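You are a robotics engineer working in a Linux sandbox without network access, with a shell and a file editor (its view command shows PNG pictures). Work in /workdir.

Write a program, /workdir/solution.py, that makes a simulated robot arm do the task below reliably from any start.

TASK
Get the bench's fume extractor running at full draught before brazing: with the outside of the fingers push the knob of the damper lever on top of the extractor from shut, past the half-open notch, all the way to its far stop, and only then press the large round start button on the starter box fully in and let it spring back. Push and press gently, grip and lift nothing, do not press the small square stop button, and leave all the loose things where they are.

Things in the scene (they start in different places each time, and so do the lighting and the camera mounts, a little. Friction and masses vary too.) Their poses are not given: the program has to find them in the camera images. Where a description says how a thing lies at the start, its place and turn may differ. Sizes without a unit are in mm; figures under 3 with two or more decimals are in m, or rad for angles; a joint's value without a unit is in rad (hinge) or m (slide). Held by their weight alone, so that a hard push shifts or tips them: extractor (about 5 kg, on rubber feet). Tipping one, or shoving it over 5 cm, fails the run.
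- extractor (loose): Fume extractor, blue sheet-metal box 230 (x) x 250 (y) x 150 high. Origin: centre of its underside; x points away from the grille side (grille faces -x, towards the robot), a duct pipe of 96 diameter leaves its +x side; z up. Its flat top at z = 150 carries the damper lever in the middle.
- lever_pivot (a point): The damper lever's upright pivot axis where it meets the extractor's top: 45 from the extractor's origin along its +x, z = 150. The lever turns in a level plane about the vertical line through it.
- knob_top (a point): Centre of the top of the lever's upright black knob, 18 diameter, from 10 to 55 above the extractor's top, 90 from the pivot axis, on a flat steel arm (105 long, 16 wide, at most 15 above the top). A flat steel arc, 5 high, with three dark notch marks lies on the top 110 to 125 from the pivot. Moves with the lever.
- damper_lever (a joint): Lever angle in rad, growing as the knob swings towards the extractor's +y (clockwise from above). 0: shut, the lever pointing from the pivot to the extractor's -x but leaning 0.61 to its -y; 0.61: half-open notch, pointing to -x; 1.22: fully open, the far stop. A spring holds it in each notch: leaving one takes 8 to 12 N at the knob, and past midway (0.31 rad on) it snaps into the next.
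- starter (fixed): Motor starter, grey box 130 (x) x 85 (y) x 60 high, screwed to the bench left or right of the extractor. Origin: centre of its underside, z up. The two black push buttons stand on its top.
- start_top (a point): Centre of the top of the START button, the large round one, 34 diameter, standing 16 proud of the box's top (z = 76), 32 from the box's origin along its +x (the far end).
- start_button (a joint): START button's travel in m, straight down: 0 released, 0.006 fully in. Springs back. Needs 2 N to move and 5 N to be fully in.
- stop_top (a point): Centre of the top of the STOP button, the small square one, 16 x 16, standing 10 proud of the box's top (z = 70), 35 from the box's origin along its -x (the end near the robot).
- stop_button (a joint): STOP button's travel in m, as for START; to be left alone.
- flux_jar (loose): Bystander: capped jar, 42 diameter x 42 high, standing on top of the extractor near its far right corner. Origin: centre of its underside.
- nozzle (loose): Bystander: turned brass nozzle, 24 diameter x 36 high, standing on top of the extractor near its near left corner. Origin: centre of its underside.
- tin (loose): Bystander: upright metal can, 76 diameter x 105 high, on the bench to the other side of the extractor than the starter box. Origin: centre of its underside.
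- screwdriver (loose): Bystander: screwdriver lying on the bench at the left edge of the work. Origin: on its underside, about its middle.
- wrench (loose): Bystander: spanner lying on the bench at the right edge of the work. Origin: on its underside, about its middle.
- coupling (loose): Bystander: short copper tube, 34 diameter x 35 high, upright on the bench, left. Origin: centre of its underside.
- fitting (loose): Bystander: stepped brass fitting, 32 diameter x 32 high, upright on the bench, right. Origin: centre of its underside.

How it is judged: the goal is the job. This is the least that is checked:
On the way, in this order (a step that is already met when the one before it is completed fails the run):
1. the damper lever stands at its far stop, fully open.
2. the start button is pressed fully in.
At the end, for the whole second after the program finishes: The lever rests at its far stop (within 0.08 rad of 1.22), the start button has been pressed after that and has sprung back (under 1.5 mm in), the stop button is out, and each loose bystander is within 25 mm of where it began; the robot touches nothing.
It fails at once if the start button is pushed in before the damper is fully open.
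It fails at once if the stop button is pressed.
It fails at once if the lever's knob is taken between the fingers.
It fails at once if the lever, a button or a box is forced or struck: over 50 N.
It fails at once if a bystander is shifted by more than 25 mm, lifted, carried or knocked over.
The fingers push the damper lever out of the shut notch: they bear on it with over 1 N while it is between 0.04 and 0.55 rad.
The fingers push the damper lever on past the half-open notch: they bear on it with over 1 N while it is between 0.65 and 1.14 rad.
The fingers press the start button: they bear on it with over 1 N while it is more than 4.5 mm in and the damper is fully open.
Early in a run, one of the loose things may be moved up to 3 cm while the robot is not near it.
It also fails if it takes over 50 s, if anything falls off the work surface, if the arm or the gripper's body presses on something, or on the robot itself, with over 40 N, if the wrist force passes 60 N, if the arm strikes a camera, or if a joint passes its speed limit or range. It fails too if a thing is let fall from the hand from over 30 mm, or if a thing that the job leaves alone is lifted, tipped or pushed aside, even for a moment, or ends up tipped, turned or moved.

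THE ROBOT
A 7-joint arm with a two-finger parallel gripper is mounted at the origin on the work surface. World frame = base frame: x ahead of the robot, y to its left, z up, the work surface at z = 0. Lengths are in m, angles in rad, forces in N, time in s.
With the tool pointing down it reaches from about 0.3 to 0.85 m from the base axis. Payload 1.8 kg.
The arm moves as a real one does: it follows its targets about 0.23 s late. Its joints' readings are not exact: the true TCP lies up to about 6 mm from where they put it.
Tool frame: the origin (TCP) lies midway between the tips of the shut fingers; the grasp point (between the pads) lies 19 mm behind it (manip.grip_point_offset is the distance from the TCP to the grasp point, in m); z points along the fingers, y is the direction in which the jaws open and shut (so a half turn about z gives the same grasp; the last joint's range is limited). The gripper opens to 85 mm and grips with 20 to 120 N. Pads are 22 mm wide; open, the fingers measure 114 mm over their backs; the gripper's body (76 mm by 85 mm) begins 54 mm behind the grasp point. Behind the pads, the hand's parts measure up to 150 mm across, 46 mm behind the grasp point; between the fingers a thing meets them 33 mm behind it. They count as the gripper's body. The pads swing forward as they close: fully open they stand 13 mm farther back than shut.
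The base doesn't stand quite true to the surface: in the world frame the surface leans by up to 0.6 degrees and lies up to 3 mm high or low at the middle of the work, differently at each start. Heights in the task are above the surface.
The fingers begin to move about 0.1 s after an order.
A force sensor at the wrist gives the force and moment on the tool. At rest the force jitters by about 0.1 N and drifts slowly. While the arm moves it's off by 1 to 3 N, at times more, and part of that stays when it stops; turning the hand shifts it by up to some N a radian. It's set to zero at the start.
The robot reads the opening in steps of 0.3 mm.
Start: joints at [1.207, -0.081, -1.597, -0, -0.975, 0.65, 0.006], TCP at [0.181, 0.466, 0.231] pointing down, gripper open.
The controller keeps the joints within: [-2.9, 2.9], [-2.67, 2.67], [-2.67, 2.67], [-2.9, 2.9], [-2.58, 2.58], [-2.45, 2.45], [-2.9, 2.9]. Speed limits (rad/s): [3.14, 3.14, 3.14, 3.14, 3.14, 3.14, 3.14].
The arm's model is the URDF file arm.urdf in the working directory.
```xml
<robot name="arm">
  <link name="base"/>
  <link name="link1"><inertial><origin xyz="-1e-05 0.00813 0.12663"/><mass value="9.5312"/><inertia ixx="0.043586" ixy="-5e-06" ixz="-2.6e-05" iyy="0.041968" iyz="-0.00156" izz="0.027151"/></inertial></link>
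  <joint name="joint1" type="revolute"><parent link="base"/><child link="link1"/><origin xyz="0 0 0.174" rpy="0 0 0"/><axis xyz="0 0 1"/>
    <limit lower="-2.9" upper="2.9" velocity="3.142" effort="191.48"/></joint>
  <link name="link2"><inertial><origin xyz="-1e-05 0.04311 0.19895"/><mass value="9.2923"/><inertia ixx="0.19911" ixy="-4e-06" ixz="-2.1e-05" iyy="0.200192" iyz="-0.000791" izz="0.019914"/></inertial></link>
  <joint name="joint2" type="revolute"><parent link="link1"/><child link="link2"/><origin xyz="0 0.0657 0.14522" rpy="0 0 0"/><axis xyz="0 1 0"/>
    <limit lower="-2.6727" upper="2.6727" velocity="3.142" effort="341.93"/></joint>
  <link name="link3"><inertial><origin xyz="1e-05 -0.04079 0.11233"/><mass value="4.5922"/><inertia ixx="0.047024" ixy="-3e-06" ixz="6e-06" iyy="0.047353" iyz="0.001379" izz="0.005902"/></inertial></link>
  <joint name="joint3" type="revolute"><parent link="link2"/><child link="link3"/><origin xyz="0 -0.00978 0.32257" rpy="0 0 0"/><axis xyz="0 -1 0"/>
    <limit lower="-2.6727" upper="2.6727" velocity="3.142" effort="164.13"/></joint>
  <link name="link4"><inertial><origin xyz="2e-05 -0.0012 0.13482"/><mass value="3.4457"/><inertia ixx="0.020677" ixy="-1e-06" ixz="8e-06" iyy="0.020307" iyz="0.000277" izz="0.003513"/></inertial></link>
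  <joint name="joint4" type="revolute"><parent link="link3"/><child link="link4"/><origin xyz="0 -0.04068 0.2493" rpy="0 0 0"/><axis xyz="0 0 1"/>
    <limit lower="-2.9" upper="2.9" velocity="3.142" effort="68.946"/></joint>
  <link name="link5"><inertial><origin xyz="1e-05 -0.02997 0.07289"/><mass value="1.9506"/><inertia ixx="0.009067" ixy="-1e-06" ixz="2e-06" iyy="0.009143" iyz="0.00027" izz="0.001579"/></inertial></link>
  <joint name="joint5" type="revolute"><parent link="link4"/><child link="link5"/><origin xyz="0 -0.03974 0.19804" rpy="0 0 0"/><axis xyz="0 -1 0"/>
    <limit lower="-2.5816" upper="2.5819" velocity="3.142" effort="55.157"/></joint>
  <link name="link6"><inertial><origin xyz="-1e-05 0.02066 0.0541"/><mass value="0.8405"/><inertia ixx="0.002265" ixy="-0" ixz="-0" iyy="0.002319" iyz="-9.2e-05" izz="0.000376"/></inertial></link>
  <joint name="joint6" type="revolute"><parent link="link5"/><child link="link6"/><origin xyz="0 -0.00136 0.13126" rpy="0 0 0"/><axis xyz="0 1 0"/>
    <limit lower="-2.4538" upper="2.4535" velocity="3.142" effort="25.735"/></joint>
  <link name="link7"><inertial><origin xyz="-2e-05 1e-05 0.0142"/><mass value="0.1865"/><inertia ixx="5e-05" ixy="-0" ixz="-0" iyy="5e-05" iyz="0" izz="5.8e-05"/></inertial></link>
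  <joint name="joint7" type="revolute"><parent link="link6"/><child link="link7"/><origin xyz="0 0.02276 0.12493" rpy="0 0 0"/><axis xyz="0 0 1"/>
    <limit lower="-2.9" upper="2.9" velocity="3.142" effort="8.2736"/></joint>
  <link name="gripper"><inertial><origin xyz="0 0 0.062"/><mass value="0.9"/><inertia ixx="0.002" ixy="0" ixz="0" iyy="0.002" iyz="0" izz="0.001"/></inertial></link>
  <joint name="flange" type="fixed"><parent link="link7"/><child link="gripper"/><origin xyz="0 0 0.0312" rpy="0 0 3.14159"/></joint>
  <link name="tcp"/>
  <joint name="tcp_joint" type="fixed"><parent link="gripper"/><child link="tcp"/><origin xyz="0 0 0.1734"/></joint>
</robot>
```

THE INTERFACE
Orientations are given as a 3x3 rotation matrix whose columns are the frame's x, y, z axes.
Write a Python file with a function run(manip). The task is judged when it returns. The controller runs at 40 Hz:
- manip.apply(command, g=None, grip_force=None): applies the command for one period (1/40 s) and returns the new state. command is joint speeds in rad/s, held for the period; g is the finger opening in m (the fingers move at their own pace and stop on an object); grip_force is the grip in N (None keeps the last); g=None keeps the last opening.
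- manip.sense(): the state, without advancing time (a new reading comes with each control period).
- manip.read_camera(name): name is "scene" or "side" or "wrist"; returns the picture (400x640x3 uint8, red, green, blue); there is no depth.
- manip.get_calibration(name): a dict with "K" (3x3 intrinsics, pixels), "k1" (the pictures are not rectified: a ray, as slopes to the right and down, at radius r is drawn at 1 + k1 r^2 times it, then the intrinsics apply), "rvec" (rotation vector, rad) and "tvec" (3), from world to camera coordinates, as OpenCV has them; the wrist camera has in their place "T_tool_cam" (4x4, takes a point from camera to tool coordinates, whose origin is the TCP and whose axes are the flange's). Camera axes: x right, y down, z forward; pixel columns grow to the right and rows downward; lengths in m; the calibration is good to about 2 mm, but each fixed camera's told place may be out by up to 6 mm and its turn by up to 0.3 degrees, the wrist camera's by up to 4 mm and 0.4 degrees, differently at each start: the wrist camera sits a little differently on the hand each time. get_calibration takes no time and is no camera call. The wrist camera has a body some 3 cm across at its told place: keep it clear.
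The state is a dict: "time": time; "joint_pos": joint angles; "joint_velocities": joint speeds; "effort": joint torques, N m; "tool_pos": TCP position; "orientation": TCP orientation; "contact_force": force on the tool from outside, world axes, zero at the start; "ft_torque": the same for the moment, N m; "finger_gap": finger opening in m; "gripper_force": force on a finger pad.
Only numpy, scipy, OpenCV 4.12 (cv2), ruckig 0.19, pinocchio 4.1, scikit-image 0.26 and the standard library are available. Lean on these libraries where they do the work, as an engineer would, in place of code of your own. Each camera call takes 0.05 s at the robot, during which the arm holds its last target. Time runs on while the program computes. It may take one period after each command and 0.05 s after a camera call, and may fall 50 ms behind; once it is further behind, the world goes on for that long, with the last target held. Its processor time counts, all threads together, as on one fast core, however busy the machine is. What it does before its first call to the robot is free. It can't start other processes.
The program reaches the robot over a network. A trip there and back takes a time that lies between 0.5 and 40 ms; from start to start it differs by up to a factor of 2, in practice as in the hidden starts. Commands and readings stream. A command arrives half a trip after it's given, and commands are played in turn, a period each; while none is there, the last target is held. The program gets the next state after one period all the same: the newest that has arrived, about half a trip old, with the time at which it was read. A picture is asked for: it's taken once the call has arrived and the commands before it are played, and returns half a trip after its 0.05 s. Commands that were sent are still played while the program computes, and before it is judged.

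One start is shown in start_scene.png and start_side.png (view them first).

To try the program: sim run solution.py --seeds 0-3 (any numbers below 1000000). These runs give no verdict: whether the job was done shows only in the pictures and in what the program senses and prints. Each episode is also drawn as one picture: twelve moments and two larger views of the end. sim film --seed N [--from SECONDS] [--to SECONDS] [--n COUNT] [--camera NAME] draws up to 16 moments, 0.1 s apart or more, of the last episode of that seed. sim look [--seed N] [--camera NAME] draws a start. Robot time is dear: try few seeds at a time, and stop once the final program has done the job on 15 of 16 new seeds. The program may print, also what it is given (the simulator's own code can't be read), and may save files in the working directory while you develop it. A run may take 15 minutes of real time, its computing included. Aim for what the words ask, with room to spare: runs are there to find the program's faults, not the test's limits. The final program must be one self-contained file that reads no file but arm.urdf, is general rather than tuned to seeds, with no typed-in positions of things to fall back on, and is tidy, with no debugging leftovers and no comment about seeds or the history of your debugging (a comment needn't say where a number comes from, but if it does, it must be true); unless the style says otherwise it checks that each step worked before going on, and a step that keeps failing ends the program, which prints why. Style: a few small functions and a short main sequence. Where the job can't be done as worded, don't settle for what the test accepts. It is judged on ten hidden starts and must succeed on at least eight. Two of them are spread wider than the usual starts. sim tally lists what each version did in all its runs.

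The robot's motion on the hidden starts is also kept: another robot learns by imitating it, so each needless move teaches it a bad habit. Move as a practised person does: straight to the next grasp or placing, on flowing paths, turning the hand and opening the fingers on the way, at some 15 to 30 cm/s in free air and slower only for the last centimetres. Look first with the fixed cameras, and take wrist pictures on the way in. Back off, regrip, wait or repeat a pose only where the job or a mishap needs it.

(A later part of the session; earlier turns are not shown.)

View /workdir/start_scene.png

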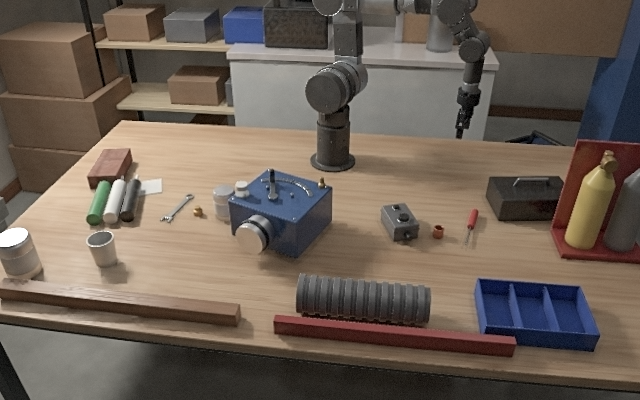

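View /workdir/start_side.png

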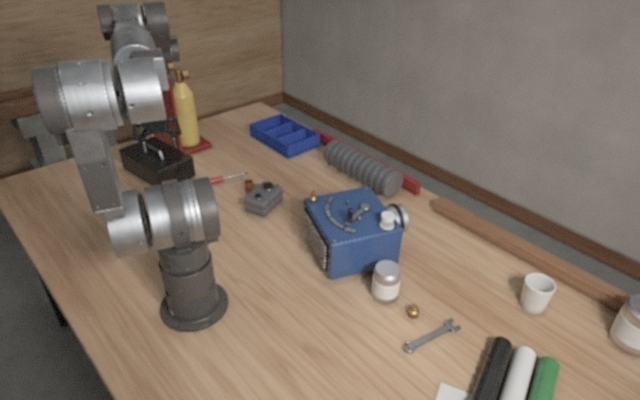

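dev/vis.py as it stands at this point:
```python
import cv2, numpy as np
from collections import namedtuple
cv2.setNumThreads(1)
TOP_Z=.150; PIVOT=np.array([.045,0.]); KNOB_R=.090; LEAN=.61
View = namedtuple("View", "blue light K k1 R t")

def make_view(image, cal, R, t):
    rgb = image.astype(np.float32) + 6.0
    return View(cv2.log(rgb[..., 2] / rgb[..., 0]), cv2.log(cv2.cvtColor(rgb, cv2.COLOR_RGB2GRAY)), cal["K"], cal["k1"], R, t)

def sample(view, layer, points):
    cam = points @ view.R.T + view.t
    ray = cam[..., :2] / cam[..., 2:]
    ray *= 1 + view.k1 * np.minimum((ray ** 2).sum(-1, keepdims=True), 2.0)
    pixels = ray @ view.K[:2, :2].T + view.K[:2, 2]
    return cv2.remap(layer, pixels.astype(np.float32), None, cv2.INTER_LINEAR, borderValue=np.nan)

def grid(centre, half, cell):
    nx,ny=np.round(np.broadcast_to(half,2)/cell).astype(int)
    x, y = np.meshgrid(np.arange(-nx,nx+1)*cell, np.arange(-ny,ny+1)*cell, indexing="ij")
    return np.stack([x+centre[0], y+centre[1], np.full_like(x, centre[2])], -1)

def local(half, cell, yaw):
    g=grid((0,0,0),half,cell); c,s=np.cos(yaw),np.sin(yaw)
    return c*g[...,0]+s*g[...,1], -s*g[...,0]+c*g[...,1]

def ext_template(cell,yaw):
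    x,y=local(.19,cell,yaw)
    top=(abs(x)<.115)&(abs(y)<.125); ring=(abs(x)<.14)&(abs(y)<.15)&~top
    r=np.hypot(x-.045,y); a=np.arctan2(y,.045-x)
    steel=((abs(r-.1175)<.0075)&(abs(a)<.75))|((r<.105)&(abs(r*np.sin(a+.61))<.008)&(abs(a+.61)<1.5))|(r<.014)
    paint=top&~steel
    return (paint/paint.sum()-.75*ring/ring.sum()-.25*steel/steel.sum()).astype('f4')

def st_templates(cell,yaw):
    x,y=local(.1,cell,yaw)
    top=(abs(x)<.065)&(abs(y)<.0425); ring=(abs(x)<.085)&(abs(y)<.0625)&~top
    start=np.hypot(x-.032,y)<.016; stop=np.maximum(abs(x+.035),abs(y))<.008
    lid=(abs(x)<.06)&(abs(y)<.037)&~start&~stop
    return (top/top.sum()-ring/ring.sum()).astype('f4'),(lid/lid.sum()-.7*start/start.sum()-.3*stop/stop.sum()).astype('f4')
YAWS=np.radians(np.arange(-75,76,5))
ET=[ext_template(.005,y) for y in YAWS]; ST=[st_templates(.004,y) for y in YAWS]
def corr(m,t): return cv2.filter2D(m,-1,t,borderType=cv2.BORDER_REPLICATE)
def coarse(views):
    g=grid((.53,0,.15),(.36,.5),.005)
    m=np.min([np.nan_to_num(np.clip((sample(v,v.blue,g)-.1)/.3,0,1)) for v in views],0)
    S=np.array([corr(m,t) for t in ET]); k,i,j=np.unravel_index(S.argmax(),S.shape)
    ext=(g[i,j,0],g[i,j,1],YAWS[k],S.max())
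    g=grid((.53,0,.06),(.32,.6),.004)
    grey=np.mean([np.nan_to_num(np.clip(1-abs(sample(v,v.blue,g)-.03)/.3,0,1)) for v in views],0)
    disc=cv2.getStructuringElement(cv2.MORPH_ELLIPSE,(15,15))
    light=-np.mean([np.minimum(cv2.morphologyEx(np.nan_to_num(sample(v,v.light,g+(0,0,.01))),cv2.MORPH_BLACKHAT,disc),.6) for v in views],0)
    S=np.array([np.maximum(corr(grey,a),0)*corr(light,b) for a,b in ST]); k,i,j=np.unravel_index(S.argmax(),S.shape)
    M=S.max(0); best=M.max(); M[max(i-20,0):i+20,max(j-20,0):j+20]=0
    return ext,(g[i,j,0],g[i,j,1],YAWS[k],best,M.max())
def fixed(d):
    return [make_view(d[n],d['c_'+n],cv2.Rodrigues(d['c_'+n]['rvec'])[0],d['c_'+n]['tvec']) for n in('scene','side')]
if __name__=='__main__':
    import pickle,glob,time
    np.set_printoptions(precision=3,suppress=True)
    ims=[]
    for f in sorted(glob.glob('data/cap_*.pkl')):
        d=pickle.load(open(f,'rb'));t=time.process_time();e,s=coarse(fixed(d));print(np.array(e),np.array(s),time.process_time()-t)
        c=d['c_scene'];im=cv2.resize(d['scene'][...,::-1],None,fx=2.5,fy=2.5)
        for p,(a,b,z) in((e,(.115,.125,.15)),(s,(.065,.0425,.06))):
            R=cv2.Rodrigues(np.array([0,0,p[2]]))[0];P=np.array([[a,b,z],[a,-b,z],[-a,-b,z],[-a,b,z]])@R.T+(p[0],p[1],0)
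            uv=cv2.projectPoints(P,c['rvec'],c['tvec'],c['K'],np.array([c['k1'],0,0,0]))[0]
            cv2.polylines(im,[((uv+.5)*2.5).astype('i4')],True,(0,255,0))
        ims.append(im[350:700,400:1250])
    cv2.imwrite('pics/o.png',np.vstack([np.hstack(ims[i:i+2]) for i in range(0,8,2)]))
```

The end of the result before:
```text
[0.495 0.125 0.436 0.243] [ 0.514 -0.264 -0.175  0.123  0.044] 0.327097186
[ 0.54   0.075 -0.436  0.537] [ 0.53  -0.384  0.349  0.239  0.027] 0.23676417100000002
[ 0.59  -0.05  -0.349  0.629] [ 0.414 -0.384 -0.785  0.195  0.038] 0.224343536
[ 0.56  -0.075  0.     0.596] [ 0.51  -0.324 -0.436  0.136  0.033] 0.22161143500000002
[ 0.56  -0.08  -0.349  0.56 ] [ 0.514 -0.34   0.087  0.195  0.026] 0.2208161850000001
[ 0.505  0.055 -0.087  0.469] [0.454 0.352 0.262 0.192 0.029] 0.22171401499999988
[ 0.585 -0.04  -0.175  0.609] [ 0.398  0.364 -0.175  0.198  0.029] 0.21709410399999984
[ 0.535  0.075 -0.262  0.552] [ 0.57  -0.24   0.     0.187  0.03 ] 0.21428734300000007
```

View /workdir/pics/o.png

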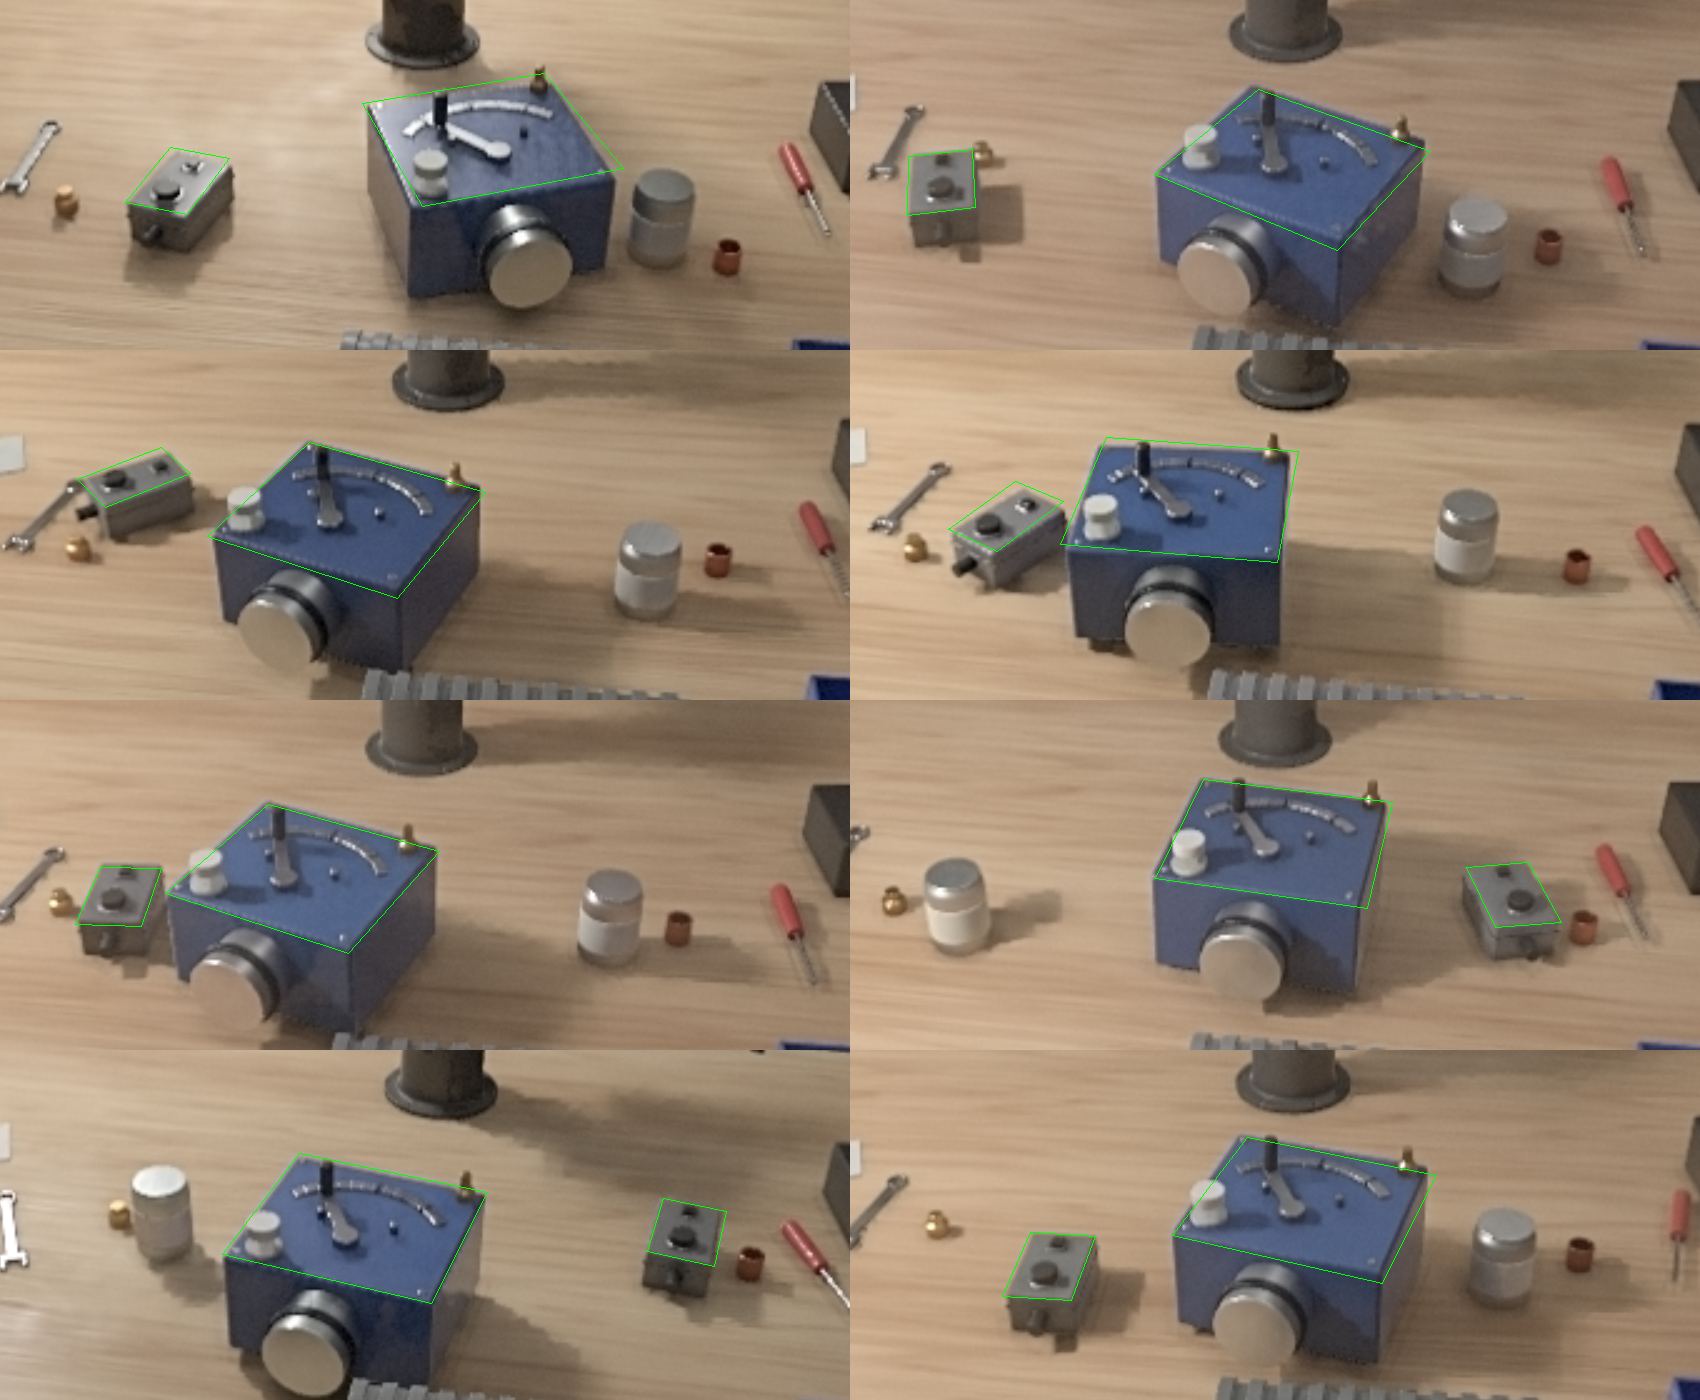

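```bash
cd /workdir; cat > dev/hover_tail.py <<'E'
import pinocchio as pin, pickle, time
from ruckig import Ruckig, InputParameter, OutputParameter, Result
DT=1/40
class Arm:
    def __init__(s,manip):
        s.m=manip; s.model=pin.buildModelFromUrdf('arm.urdf'); s.data=s.model.createData(); s.f=s.model.getFrameId('tcp')
        s.otg,s.inp,s.out=Ruckig(4,DT),InputParameter(4),OutputParameter(4)
        s.state=manip.sense(); s.q=s.state['joint_pos'].copy(); s.rest=s.q.copy()
        R=s.state['orientation']; s.inp.current_position=[*s.state['tool_pos'],np.arctan2(R[1,0],R[0,0])]
        s.log=[];s.pics=[]
    def step(s,p):
        c,n=np.cos(p[3]),np.sin(p[3]); R=np.array([[c,n,0],[n,-c,0],[0,0,-1.]])
        J=pin.computeFrameJacobian(s.model,s.data,s.q,s.f,pin.LOCAL_WORLD_ALIGNED); pin.framesForwardKinematics(s.model,s.data,s.q); T=s.data.oMf[s.f]
        e=np.r_[p[:3]-T.translation,pin.log3(R@T.rotation.T)]
        Ji=np.linalg.pinv(J); pull=(s.rest-s.q)*[0,0,0,1,0,1,0]*DT
        dq=Ji@e+pull-Ji@(J@pull); dq/=max(1,abs(dq).max()/DT/2)
        s.q=s.q+dq; s.state=s.m.apply(dq/DT,g=0.); s.log.append((np.array(p),s.q.copy(),s.state))
    def go(s,g,v=.3,near=0):
        s.inp.target_position=list(g); s.inp.max_velocity=[v,v,v,1.5]; s.inp.max_acceleration=[.7]*3+[4]; s.inp.max_jerk=[5]*3+[30]
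        while True:
            r=s.otg.update(s.inp,s.out); s.out.pass_to_input(s.inp); p=np.array(s.out.new_position); s.step(p)
            if r!=Result.Working or np.linalg.norm(p[:3]-g[:3])<near: return
    def hold(s,n):
        for _ in range(n): s.step(np.array(s.inp.current_position))
    def pic(s):
        a=s.state; im=s.m.read_camera('wrist'); s.pics.append((im,a,s.m.sense(),len(s.log)))
def run(manip):
    arm=Arm(manip)
    d={}
    for n in('scene','side'): d[n]=manip.read_camera(n); d['c_'+n]=manip.get_calibration(n)
    e,s=coarse(fixed(d)); d['e']=e; d['st']=s; d['c_wrist']=manip.get_calibration('wrist')
    def lev(a,z):
        h=e[2]+.61-a; return np.array([e[0]+.045*np.cos(e[2])-.09*np.cos(h),e[1]+.045*np.sin(e[2])-.09*np.sin(h),z,h])
    g=lev(-.4,.29); arm.go(g,near=.12); arm.pic(); arm.go(g,near=.03); arm.pic(); arm.go(g); arm.hold(25); arm.pic()
    arm.go(lev(-.4,.23)); arm.hold(20); arm.pic()
    arm.go(lev(1.,.25)); arm.hold(20); arm.pic()
    b=np.array([s[0]+.032*np.cos(s[2]),s[1]+.032*np.sin(s[2]),.24,np.arctan2(s[1],s[0])])
    arm.go(b); arm.hold(20); arm.pic(); b[2]=.13; arm.go(b); arm.hold(30); arm.pic()
    d['log']=arm.log; d['pics']=arm.pics
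    pickle.dump(d,open('data/hov_%d.pkl'%(time.time()*1000),'wb'))
E
sed '/^if __name__/,$d' dev/vis.py | cat - dev/hover_tail.py > dev/hover.py; sim run dev/hover.py --seeds 0-2
cat > dev/h.py <<'E'
import pickle,glob,cv2,numpy as np
np.set_printoptions(precision=4,suppress=True,linewidth=200)
D=[pickle.load(open(f,'rb')) for f in sorted(glob.glob('data/hov_*.pkl'))]
cv2.imwrite('pics/o.png',np.hstack([np.vstack([p[0][...,::-1] for p in d['pics'][:3]+d['pics'][3:7]]) for d in D]))
for d in D:
    print(d['e'],[(round(p[1]['time'],3),round(p[2]['time'],3),round(d['log'][p[3]][2]['time'],3) if p[3]<len(d['log']) else 0) for p in d['pics']])
for p,q,s in D[0]['log'][::5]: print(round(s['time'],3),p,(s['tool_pos']-p[:3])*1000,s['contact_force'].round(1),(s['joint_pos']-q).round(3))
E
python3 dev/h.py
```

View /workdir/pics/o.png

```text
seed 0: ran (12.36 s, 0.25 s of it while the program computed)
  peaks (forces smoothed over 0.04 s; joint_speed as a share of its limit): {'wrist_N': 1.47, 'joint_speed': 0.53}
seed 1: ran (11.91 s, 0.25 s of it while the program computed)
  peaks (forces smoothed over 0.04 s; joint_speed as a share of its limit): {'wrist_N': 1.57, 'joint_speed': 0.53}
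seed 2: ran (12.49 s, 0.26 s of it while the program computed)
  peaks (forces smoothed over 0.04 s; joint_speed as a share of its limit): {'wrist_N': 1.39, 'joint_speed': 0.53}
seed 0 drawn, picture: /workdir/pics/film_11_0.png
seed 1 drawn, picture: /workdir/pics/film_11_1.png
seed 2 drawn, picture: /workdir/pics/film_11_2.png
3 run
(np.float64(0.495), np.float64(0.125), np.float64(0.4363323129985824), np.float32(0.24310243)) [(1.7, 1.75, 1.775), (2.025, 2.075, 2.1), (3.0, 3.058, 3.083), (4.308, 4.358, 4.383), (6.308, 6.358, 6.383), (8.808, 8.858, 8.883), (10.558, 10.608, 0)]
(np.float64(0.54), np.float64(0.075), np.float64(-0.4363323129985824), np.float32(0.53696644)) [(1.85, 1.9, 1.925), (2.175, 2.233, 2.258), (3.183, 3.233, 3.258), (4.483, 4.533, 4.558), (6.483, 6.533, 6.558), (9.258, 9.308, 9.333), (11.008, 11.058, 0)]
(np.float64(0.5900000000000001), np.float64(-0.05), np.float64(-0.3490658503988659), np.float32(0.62931067)) [(2.283, 2.333, 2.358), (2.633, 2.683, 2.708), (3.608, 3.667, 3.692), (4.917, 4.967, 4.992), (6.917, 6.967, 6.992), (9.392, 9.442, 9.467), (11.142, 11.192, 0)]
0.375 [0.1779 0.4605 0.2222 1.2012] [-0.0401  0.0505  0.0103] [-0.4  0.3 -0.3] [-0.001  0.02   0.019  0.001 -0.001  0.017 -0.001]
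0.5 [0.1807 0.4577 0.2246 1.2124] [-2.6095  3.2969 -2.0637] [ 0.1  1.4 -0.1] [0.006 0.023 0.018 0.001 0.002 0.011 0.018]
0.625 [0.1932 0.4452 0.2294 1.2296] [-14.1751  17.6513  -1.0963] [-0.9  1.2 -0.4] [0.039 0.028 0.023 0.002 0.012 0.002 0.059]
0.75 [0.2165 0.4218 0.2343 1.2468] [-29.1003  37.1396   0.1621] [-0.1  1.9 -2.4] [0.085 0.043 0.036 0.001 0.026 0.002 0.108]
0.875 [0.2461 0.3882 0.2392 1.2639] [-42.0255  54.6779   0.204 ] [-1.1  0.9 -0.3] [0.132 0.06  0.049 0.001 0.034 0.004 0.156]
1.0 [0.2763 0.3508 0.244  1.2811] [-46.867   66.1115   0.2289] [-0.3 -0.1  1.6] [0.163 0.063 0.05  0.001 0.036 0.003 0.188]
1.125 [0.3065 0.3133 0.2489 1.2982] [-47.6898  70.2527   0.6091] [-1.4  0.2 -0.7] [ 0.18   0.048  0.037  0.001  0.031 -0.001  0.206]
1.25 [0.3366 0.2758 0.2537 1.3154] [-47.1468  71.4345   0.8724] [-0.1  0.6  0.1] [ 0.189  0.025  0.019  0.     0.021 -0.006  0.216]
1.375 [0.3668 0.2383 0.2586 1.3326] [-45.8928  72.3216   0.9698] [1.5 1.8 1. ] [ 0.193 -0.001 -0.001  0.     0.011 -0.015  0.22 ]
1.5 [0.397  0.2008 0.2634 1.3497] [-46.4381  71.1924  -1.2727] [-0.   0.4 -0.4] [ 0.192 -0.028 -0.026  0.     0.    -0.021  0.219]
1.625 [0.4271 0.1633 0.2683 1.3669] [-48.1087  69.6415  -1.4956] [-1.   2.4 -1.5] [ 0.186 -0.058 -0.051  0.    -0.012 -0.026  0.214]
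1.8 [0.4573 0.1259 0.2732 1.3841] [-37.7347  53.6169   0.5916] [-1.   1.4  2.4] [ 0.136 -0.069 -0.057 -0.    -0.021 -0.026  0.16 ]
1.925 [0.4869 0.0925 0.278  1.4012] [-44.2951  56.7091  -0.5918] [0.9 0.9 0.6] [ 0.138 -0.097 -0.084 -0.    -0.031 -0.034  0.164]
2.1 [0.5099 0.0695 0.2829 1.4184] [-30.2297  36.7323   0.975 ] [ 0.2  0.3 -0.6] [ 0.084 -0.083 -0.073 -0.001 -0.024 -0.03   0.106]
2.225 [0.522  0.0573 0.2877 1.4355] [-22.5361  26.4943  -0.9234] [ 2.7  1.7 -0.9] [ 0.058 -0.068 -0.065 -0.001 -0.016 -0.027  0.084]
2.35 [0.5246 0.0547 0.29   1.4463] [-10.5534  13.2383   0.8618] [0.8 0.5 0.6] [ 0.028 -0.042 -0.039 -0.001 -0.004 -0.015  0.052]
2.475 [0.5246 0.0547 0.29   1.4463] [-2.1683  4.6829  4.6586] [ 0.3 -0.2 -0.6] [ 0.01  -0.022 -0.014 -0.001  0.004 -0.003  0.02 ]
2.6 [0.5246 0.0547 0.29   1.4463] [2.6165 1.9898 7.8585] [-0.1  0.8  0.1] [ 0.004 -0.014 -0.001 -0.001  0.009  0.003  0.007]
2.725 [0.5246 0.0547 0.29   1.4463] [5.0263 1.24   9.2813] [ 0.3 -0.1  0. ] [ 0.002 -0.011  0.004 -0.001  0.013  0.007  0.002]
2.85 [0.5246 0.0547 0.29   1.4463] [4.4586 0.7592 9.4301] [ 0.   0.5 -0.2] [ 0.001 -0.009  0.007 -0.001  0.012  0.009  0.001]
2.975 [0.5246 0.0547 0.29   1.4463] [4.8684 0.5279 9.4184] [-0.4  0.5 -0.3] [ 0.001 -0.008  0.008 -0.001  0.011  0.008  0.   ]
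3.158 [0.5246 0.0547 0.2892 1.4463] [ 5.0673  0.0451 10.2788] [ 0.1  0.4 -0.2] [ 0.    -0.007  0.011 -0.001  0.008  0.007  0.   ]
3.283 [0.5246 0.0547 0.281  1.4463] [ 5.2496 -0.0036 18.1669] [ 0.1  0.7 -0.2] [ 0.    -0.008  0.026 -0.001  0.005  0.019  0.   ]
3.408 [0.5246 0.0547 0.2634 1.4463] [ 7.5284  0.2064 34.666 ] [0.6 0.1 0.9] [-0.    -0.009  0.057 -0.001 -0.002  0.037  0.   ]
3.533 [0.5246 0.0547 0.2441 1.4463] [ 7.4336  0.2066 42.8325] [-2.7  0.4  0.1] [ 0.    -0.012  0.071 -0.001 -0.011  0.046  0.   ]
3.658 [0.5246 0.0547 0.2324 1.4463] [ 4.0839 -0.1165 33.8107] [-0.5  0.4 -1.7] [-0.    -0.01   0.056 -0.001 -0.015  0.037  0.   ]
3.783 [0.5246 0.0547 0.23   1.4463] [ 4.6459 -0.0649 20.4042] [ 0.9  1.3 -0.5] [-0.    -0.007  0.033 -0.001 -0.008  0.017  0.   ]
3.908 [0.5246 0.0547 0.23   1.4463] [ 5.1565 -0.0339 12.8592] [-0.8  0.3 -0.5] [-0.    -0.005  0.019 -0.001 -0.003  0.006  0.   ]
4.033 [0.5246 0.0547 0.23   1.4463] [ 6.158   0.0879 11.0362] [-0.1  0.7 -0.3] [-0.    -0.005  0.016 -0.001 -0.001  0.001  0.   ]
4.158 [0.5246 0.0547 0.23   1.4463] [ 6.2913  0.1046 10.132 ] [ 0.2  0.5 -0.1] [-0.    -0.005  0.014 -0.001 -0.    -0.     0.   ]
4.283 [0.5246 0.0547 0.23   1.4463] [6.3684 0.1034 9.6605] [ 0.1  0.5 -0.3] [-0.    -0.005  0.013 -0.001  0.    -0.001 -0.   ]
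4.458 [0.5238 0.0555 0.2307 1.4413] [ 7.3376 -0.7224  8.576 ] [-0.2  0.3 -0.2] [-0.002 -0.002  0.013 -0.001  0.002 -0.002 -0.007]
4.583 [0.5174 0.0622 0.2326 1.3932] [13.5811 -7.4004  6.3839] [0.2 0.  0.3] [-0.016  0.014  0.024 -0.001  0.009 -0.    -0.066]
4.708 [0.5093 0.0711 0.2344 1.2828] [ 18.9036 -14.7753   3.5784] [ 1.  -1.9 -1.2] [-0.031  0.028  0.032 -0.001  0.017  0.003 -0.16 ]
4.833 [0.5012 0.0799 0.2363 1.1149] [ 21.7622 -16.6198   4.5806] [0.3 0.1 0.4] [-0.037  0.031  0.036 -0.001  0.021  0.005 -0.26 ]
4.958 [0.4931 0.0887 0.2382 0.9276] [ 22.0574 -17.0386   4.5869] [-1.5 -1.7 -0.3] [-0.039  0.031  0.036 -0.001  0.021  0.006 -0.324]
5.083 [0.485  0.0976 0.2401 0.7401] [ 22.2898 -17.0006   4.7259] [-1.1  1.1 -0.2] [-0.04   0.031  0.035 -0.001  0.021  0.005 -0.35 ]
5.208 [0.4769 0.1064 0.2419 0.5526] [ 22.3571 -16.8313   4.8186] [ 0.3  0.5 -0.6] [-0.041  0.03   0.034 -0.001  0.02   0.004 -0.359]
5.333 [0.4688 0.1153 0.2438 0.3654] [ 22.3826 -16.6548   4.8963] [-1.5 -1.1 -0.1] [-0.042  0.028  0.033 -0.001  0.02   0.004 -0.363]
5.458 [0.4607 0.1241 0.2457 0.2005] [ 22.3984 -16.4518   4.9708] [-0.2 -0.1 -0.1] [-0.043  0.027  0.032 -0.001  0.019  0.003 -0.343]
5.583 [0.4525 0.1329 0.2476 0.0943] [ 22.3941 -16.2603   5.0145] [ 0.8  0.5 -0.9] [-0.044  0.026  0.03  -0.001  0.019  0.002 -0.275]
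5.708 [0.4465 0.1392 0.2494 0.0502] [ 20.3004 -13.4953   5.0881] [-1.5 -0.4 -2.5] [-0.038  0.021  0.026 -0.001  0.017  0.001 -0.176]
5.833 [0.4459 0.1398 0.25   0.0463] [13.7832 -6.1638  6.5703] [-0.6  0.5  0. ] [-0.02   0.008  0.018 -0.001  0.011 -0.001 -0.077]
5.958 [0.4459 0.1398 0.25   0.0463] [10.5349 -2.0428  8.0784] [-1.5  0.2 -0.7] [-0.01   0.001  0.015 -0.001  0.007 -0.002 -0.028]
6.083 [0.4459 0.1398 0.25   0.0463] [ 8.3651 -0.4438  8.3177] [ 0.1 -0.2  0.2] [-0.005 -0.002  0.013 -0.001  0.004 -0.003 -0.009]
6.208 [0.4459 0.1398 0.25   0.0463] [7.5842 0.5386 8.639 ] [-0.9  0.4  0. ] [-0.003 -0.003  0.013 -0.001  0.002 -0.004 -0.003]
6.383 [0.4459 0.1398 0.25   0.0463] [6.2196 0.9695 8.8529] [-1.2  0.2 -0.4] [-0.001 -0.004  0.013 -0.001  0.001 -0.002 -0.001]
6.508 [0.4486 0.137  0.2494 0.0307] [2.948  3.8398 9.4939] [-0.6  0.1 -0.2] [ 0.007 -0.01   0.01  -0.001 -0.003 -0.002 -0.008]
6.633 [ 0.4556  0.1246  0.2487 -0.0062] [-4.4836 16.1317 10.1084] [-0.5  0.7 -0.1] [ 0.036 -0.019  0.004 -0.001 -0.008 -0.003 -0.011]
6.758 [ 0.4628  0.1012  0.248  -0.0438] [-8.5914 32.6456 10.0279] [-0.3  0.5  1. ] [ 0.072 -0.02   0.002 -0.001 -0.007 -0.003  0.009]
6.883 [ 0.4701  0.0676  0.2474 -0.0814] [-9.3701 49.203   8.0366] [ 0.1  0.6 -1. ] [ 0.106 -0.015  0.003 -0.001 -0.005 -0.002  0.041]
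7.008 [ 0.4773  0.0301  0.2467 -0.1189] [-8.8255 60.3098  8.3807] [-2.3  0.8 -0.8] [ 0.129 -0.02  -0.001 -0.001 -0.007 -0.003  0.063]
7.133 [ 0.4846 -0.0074  0.246  -0.1565] [-8.5718 64.3062  8.4571] [-1.8  3.   1.5] [ 0.136 -0.031 -0.011 -0.001 -0.012 -0.006  0.07 ]
7.258 [ 0.4918 -0.0449  0.2454 -0.1941] [-8.3804 65.4213  8.5185] [-0.9 -1.1 -0.7] [ 0.135 -0.045 -0.023 -0.001 -0.017 -0.01   0.07 ]
7.383 [ 0.4991 -0.0824  0.2447 -0.2316] [-8.3349 65.6182  8.4953] [-2.7 -0.5  0.1] [ 0.131 -0.058 -0.035 -0.001 -0.022 -0.013  0.066]
7.508 [ 0.5063 -0.1199  0.244  -0.2692] [-8.358  65.5662  8.4848] [-1.  -1.7  1. ] [ 0.125 -0.071 -0.048 -0.001 -0.026 -0.018  0.061]
7.633 [ 0.5136 -0.1574  0.2433 -0.3067] [-8.4514 65.4514  8.4416] [-2.3 -0.3 -0.1] [ 0.119 -0.082 -0.061 -0.001 -0.029 -0.022  0.054]
7.758 [ 0.5208 -0.1948  0.2427 -0.3443] [-8.5626 65.2678  8.3689] [-0.7 -2.7  3.3] [ 0.112 -0.093 -0.074 -0.001 -0.032 -0.026  0.047]
7.883 [ 0.5281 -0.2289  0.242  -0.3819] [-8.71   61.7622  8.2604] [-0.6  1.3 -1.1] [ 0.099 -0.099 -0.083 -0.001 -0.033 -0.03   0.035]
8.008 [ 0.5353 -0.2531  0.2413 -0.4194] [-8.9531 49.5798  8.0059] [-2.5  1.3  1.5] [ 0.074 -0.093 -0.081 -0.001 -0.029 -0.029  0.011]
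8.133 [ 0.5424 -0.2663  0.2407 -0.4566] [-9.4119 32.1797  7.5216] [-0.  0.  0.] [ 0.044 -0.077 -0.067 -0.002 -0.021 -0.023 -0.018]
8.258 [ 0.5455 -0.2695  0.24   -0.4743] [-5.7962 14.4083  7.0199] [-1.5 -0.7 -0.2] [ 0.019 -0.047 -0.038 -0.002 -0.008 -0.011 -0.025]
8.383 [ 0.5455 -0.2696  0.24   -0.4745] [-0.2781  3.4809  6.7249] [-1.1 -0.2  0.8] [ 0.006 -0.021 -0.011 -0.002  0.003  0.    -0.011]
8.508 [ 0.5455 -0.2696  0.24   -0.4745] [ 3.1287 -0.5952  8.784 ] [-0.7  0.2 -0.1] [ 0.003 -0.012  0.001 -0.002  0.008  0.005 -0.004]
8.633 [ 0.5455 -0.2696  0.24   -0.4745] [ 4.8661 -2.1948 10.277 ] [-1.1  0.8  0.1] [ 0.002 -0.01   0.006 -0.002  0.012  0.008 -0.001]
8.758 [ 0.5455 -0.2696  0.24   -0.4745] [ 5.3109 -2.8381 10.5139] [-0.8  0.4 -0.1] [ 0.001 -0.009  0.007 -0.002  0.013  0.009 -0.   ]
8.933 [ 0.5455 -0.2696  0.2396 -0.4745] [ 5.0068 -3.1    10.4679] [-1.3  0.5 -0.2] [ 0.    -0.008  0.009 -0.002  0.009  0.006 -0.   ]
9.058 [ 0.5455 -0.2696  0.2335 -0.4745] [ 5.0368 -3.2739 16.4412] [-0.8  0.4 -0.1] [ 0.    -0.009  0.019 -0.002  0.006  0.015 -0.   ]
9.183 [ 0.5455 -0.2696  0.2167 -0.4745] [ 6.1866 -3.892  31.8822] [-1.   0.7  0.3] [ 0.    -0.013  0.045 -0.002 -0.002  0.033 -0.   ]
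9.308 [ 0.5455 -0.2696  0.1902 -0.4745] [ 8.1072 -4.9447 51.1937] [-0.1  0.5  1.1] [ 0.    -0.022  0.073 -0.002 -0.014  0.052  0.   ]
9.433 [ 0.5455 -0.2696  0.162  -0.4745] [ 5.035  -3.3928 55.5768] [-1.5  0.9  1. ] [-0.    -0.028  0.077 -0.002 -0.027  0.06   0.   ]
9.558 [ 0.5455 -0.2696  0.1413 -0.4745] [ 5.3281 -3.4849 48.9085] [-0.2  1.7  0.5] [ 0.    -0.028  0.065 -0.002 -0.027  0.049  0.   ]
9.683 [ 0.5455 -0.2696  0.1314 -0.4745] [ 5.1303 -3.392  34.1097] [ 0.1 -0.5 -0.1] [-0.    -0.02   0.045 -0.002 -0.021  0.03   0.   ]
9.808 [ 0.5455 -0.2696  0.13   -0.4745] [ 5.3992 -3.5467 19.5778] [-0.1 -0.5  0.7] [-0.    -0.01   0.027 -0.002 -0.012  0.01   0.   ]
9.933 [ 0.5455 -0.2696  0.13   -0.4745] [ 6.2339 -3.975  13.2139] [-0.9  0.4 -0.7] [-0.    -0.006  0.019 -0.002 -0.007  0.     0.   ]
10.058 [ 0.5455 -0.2696  0.13   -0.4745] [ 7.1223 -4.3767 11.7741] [-0.5  0.5  0.2] [-0.    -0.005  0.017 -0.002 -0.005 -0.003 -0.   ]
10.183 [ 0.5455 -0.2696  0.13   -0.4745] [ 7.4548 -4.5437 10.6123] [-0.6  0.5  0.6] [-0.    -0.004  0.016 -0.002 -0.004 -0.006  0.   ]
10.308 [ 0.5455 -0.2696  0.13   -0.4745] [ 7.7615 -4.7174  9.8331] [-0.1 -0.1  0. ] [-0.    -0.004  0.015 -0.002 -0.004 -0.008  0.   ]
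10.433 [ 0.5455 -0.2696  0.13   -0.4745] [ 7.0021 -4.3108  9.1414] [-0.7  0.3  0.5] [-0.    -0.003  0.015 -0.002 -0.003 -0.006  0.   ]
10.558 [ 0.5455 -0.2696  0.13   -0.4745] [ 6.627  -4.1459  8.602 ] [-0.7  0.3 -0.2] [-0.    -0.002  0.014 -0.002 -0.003 -0.005  0.   ]
```

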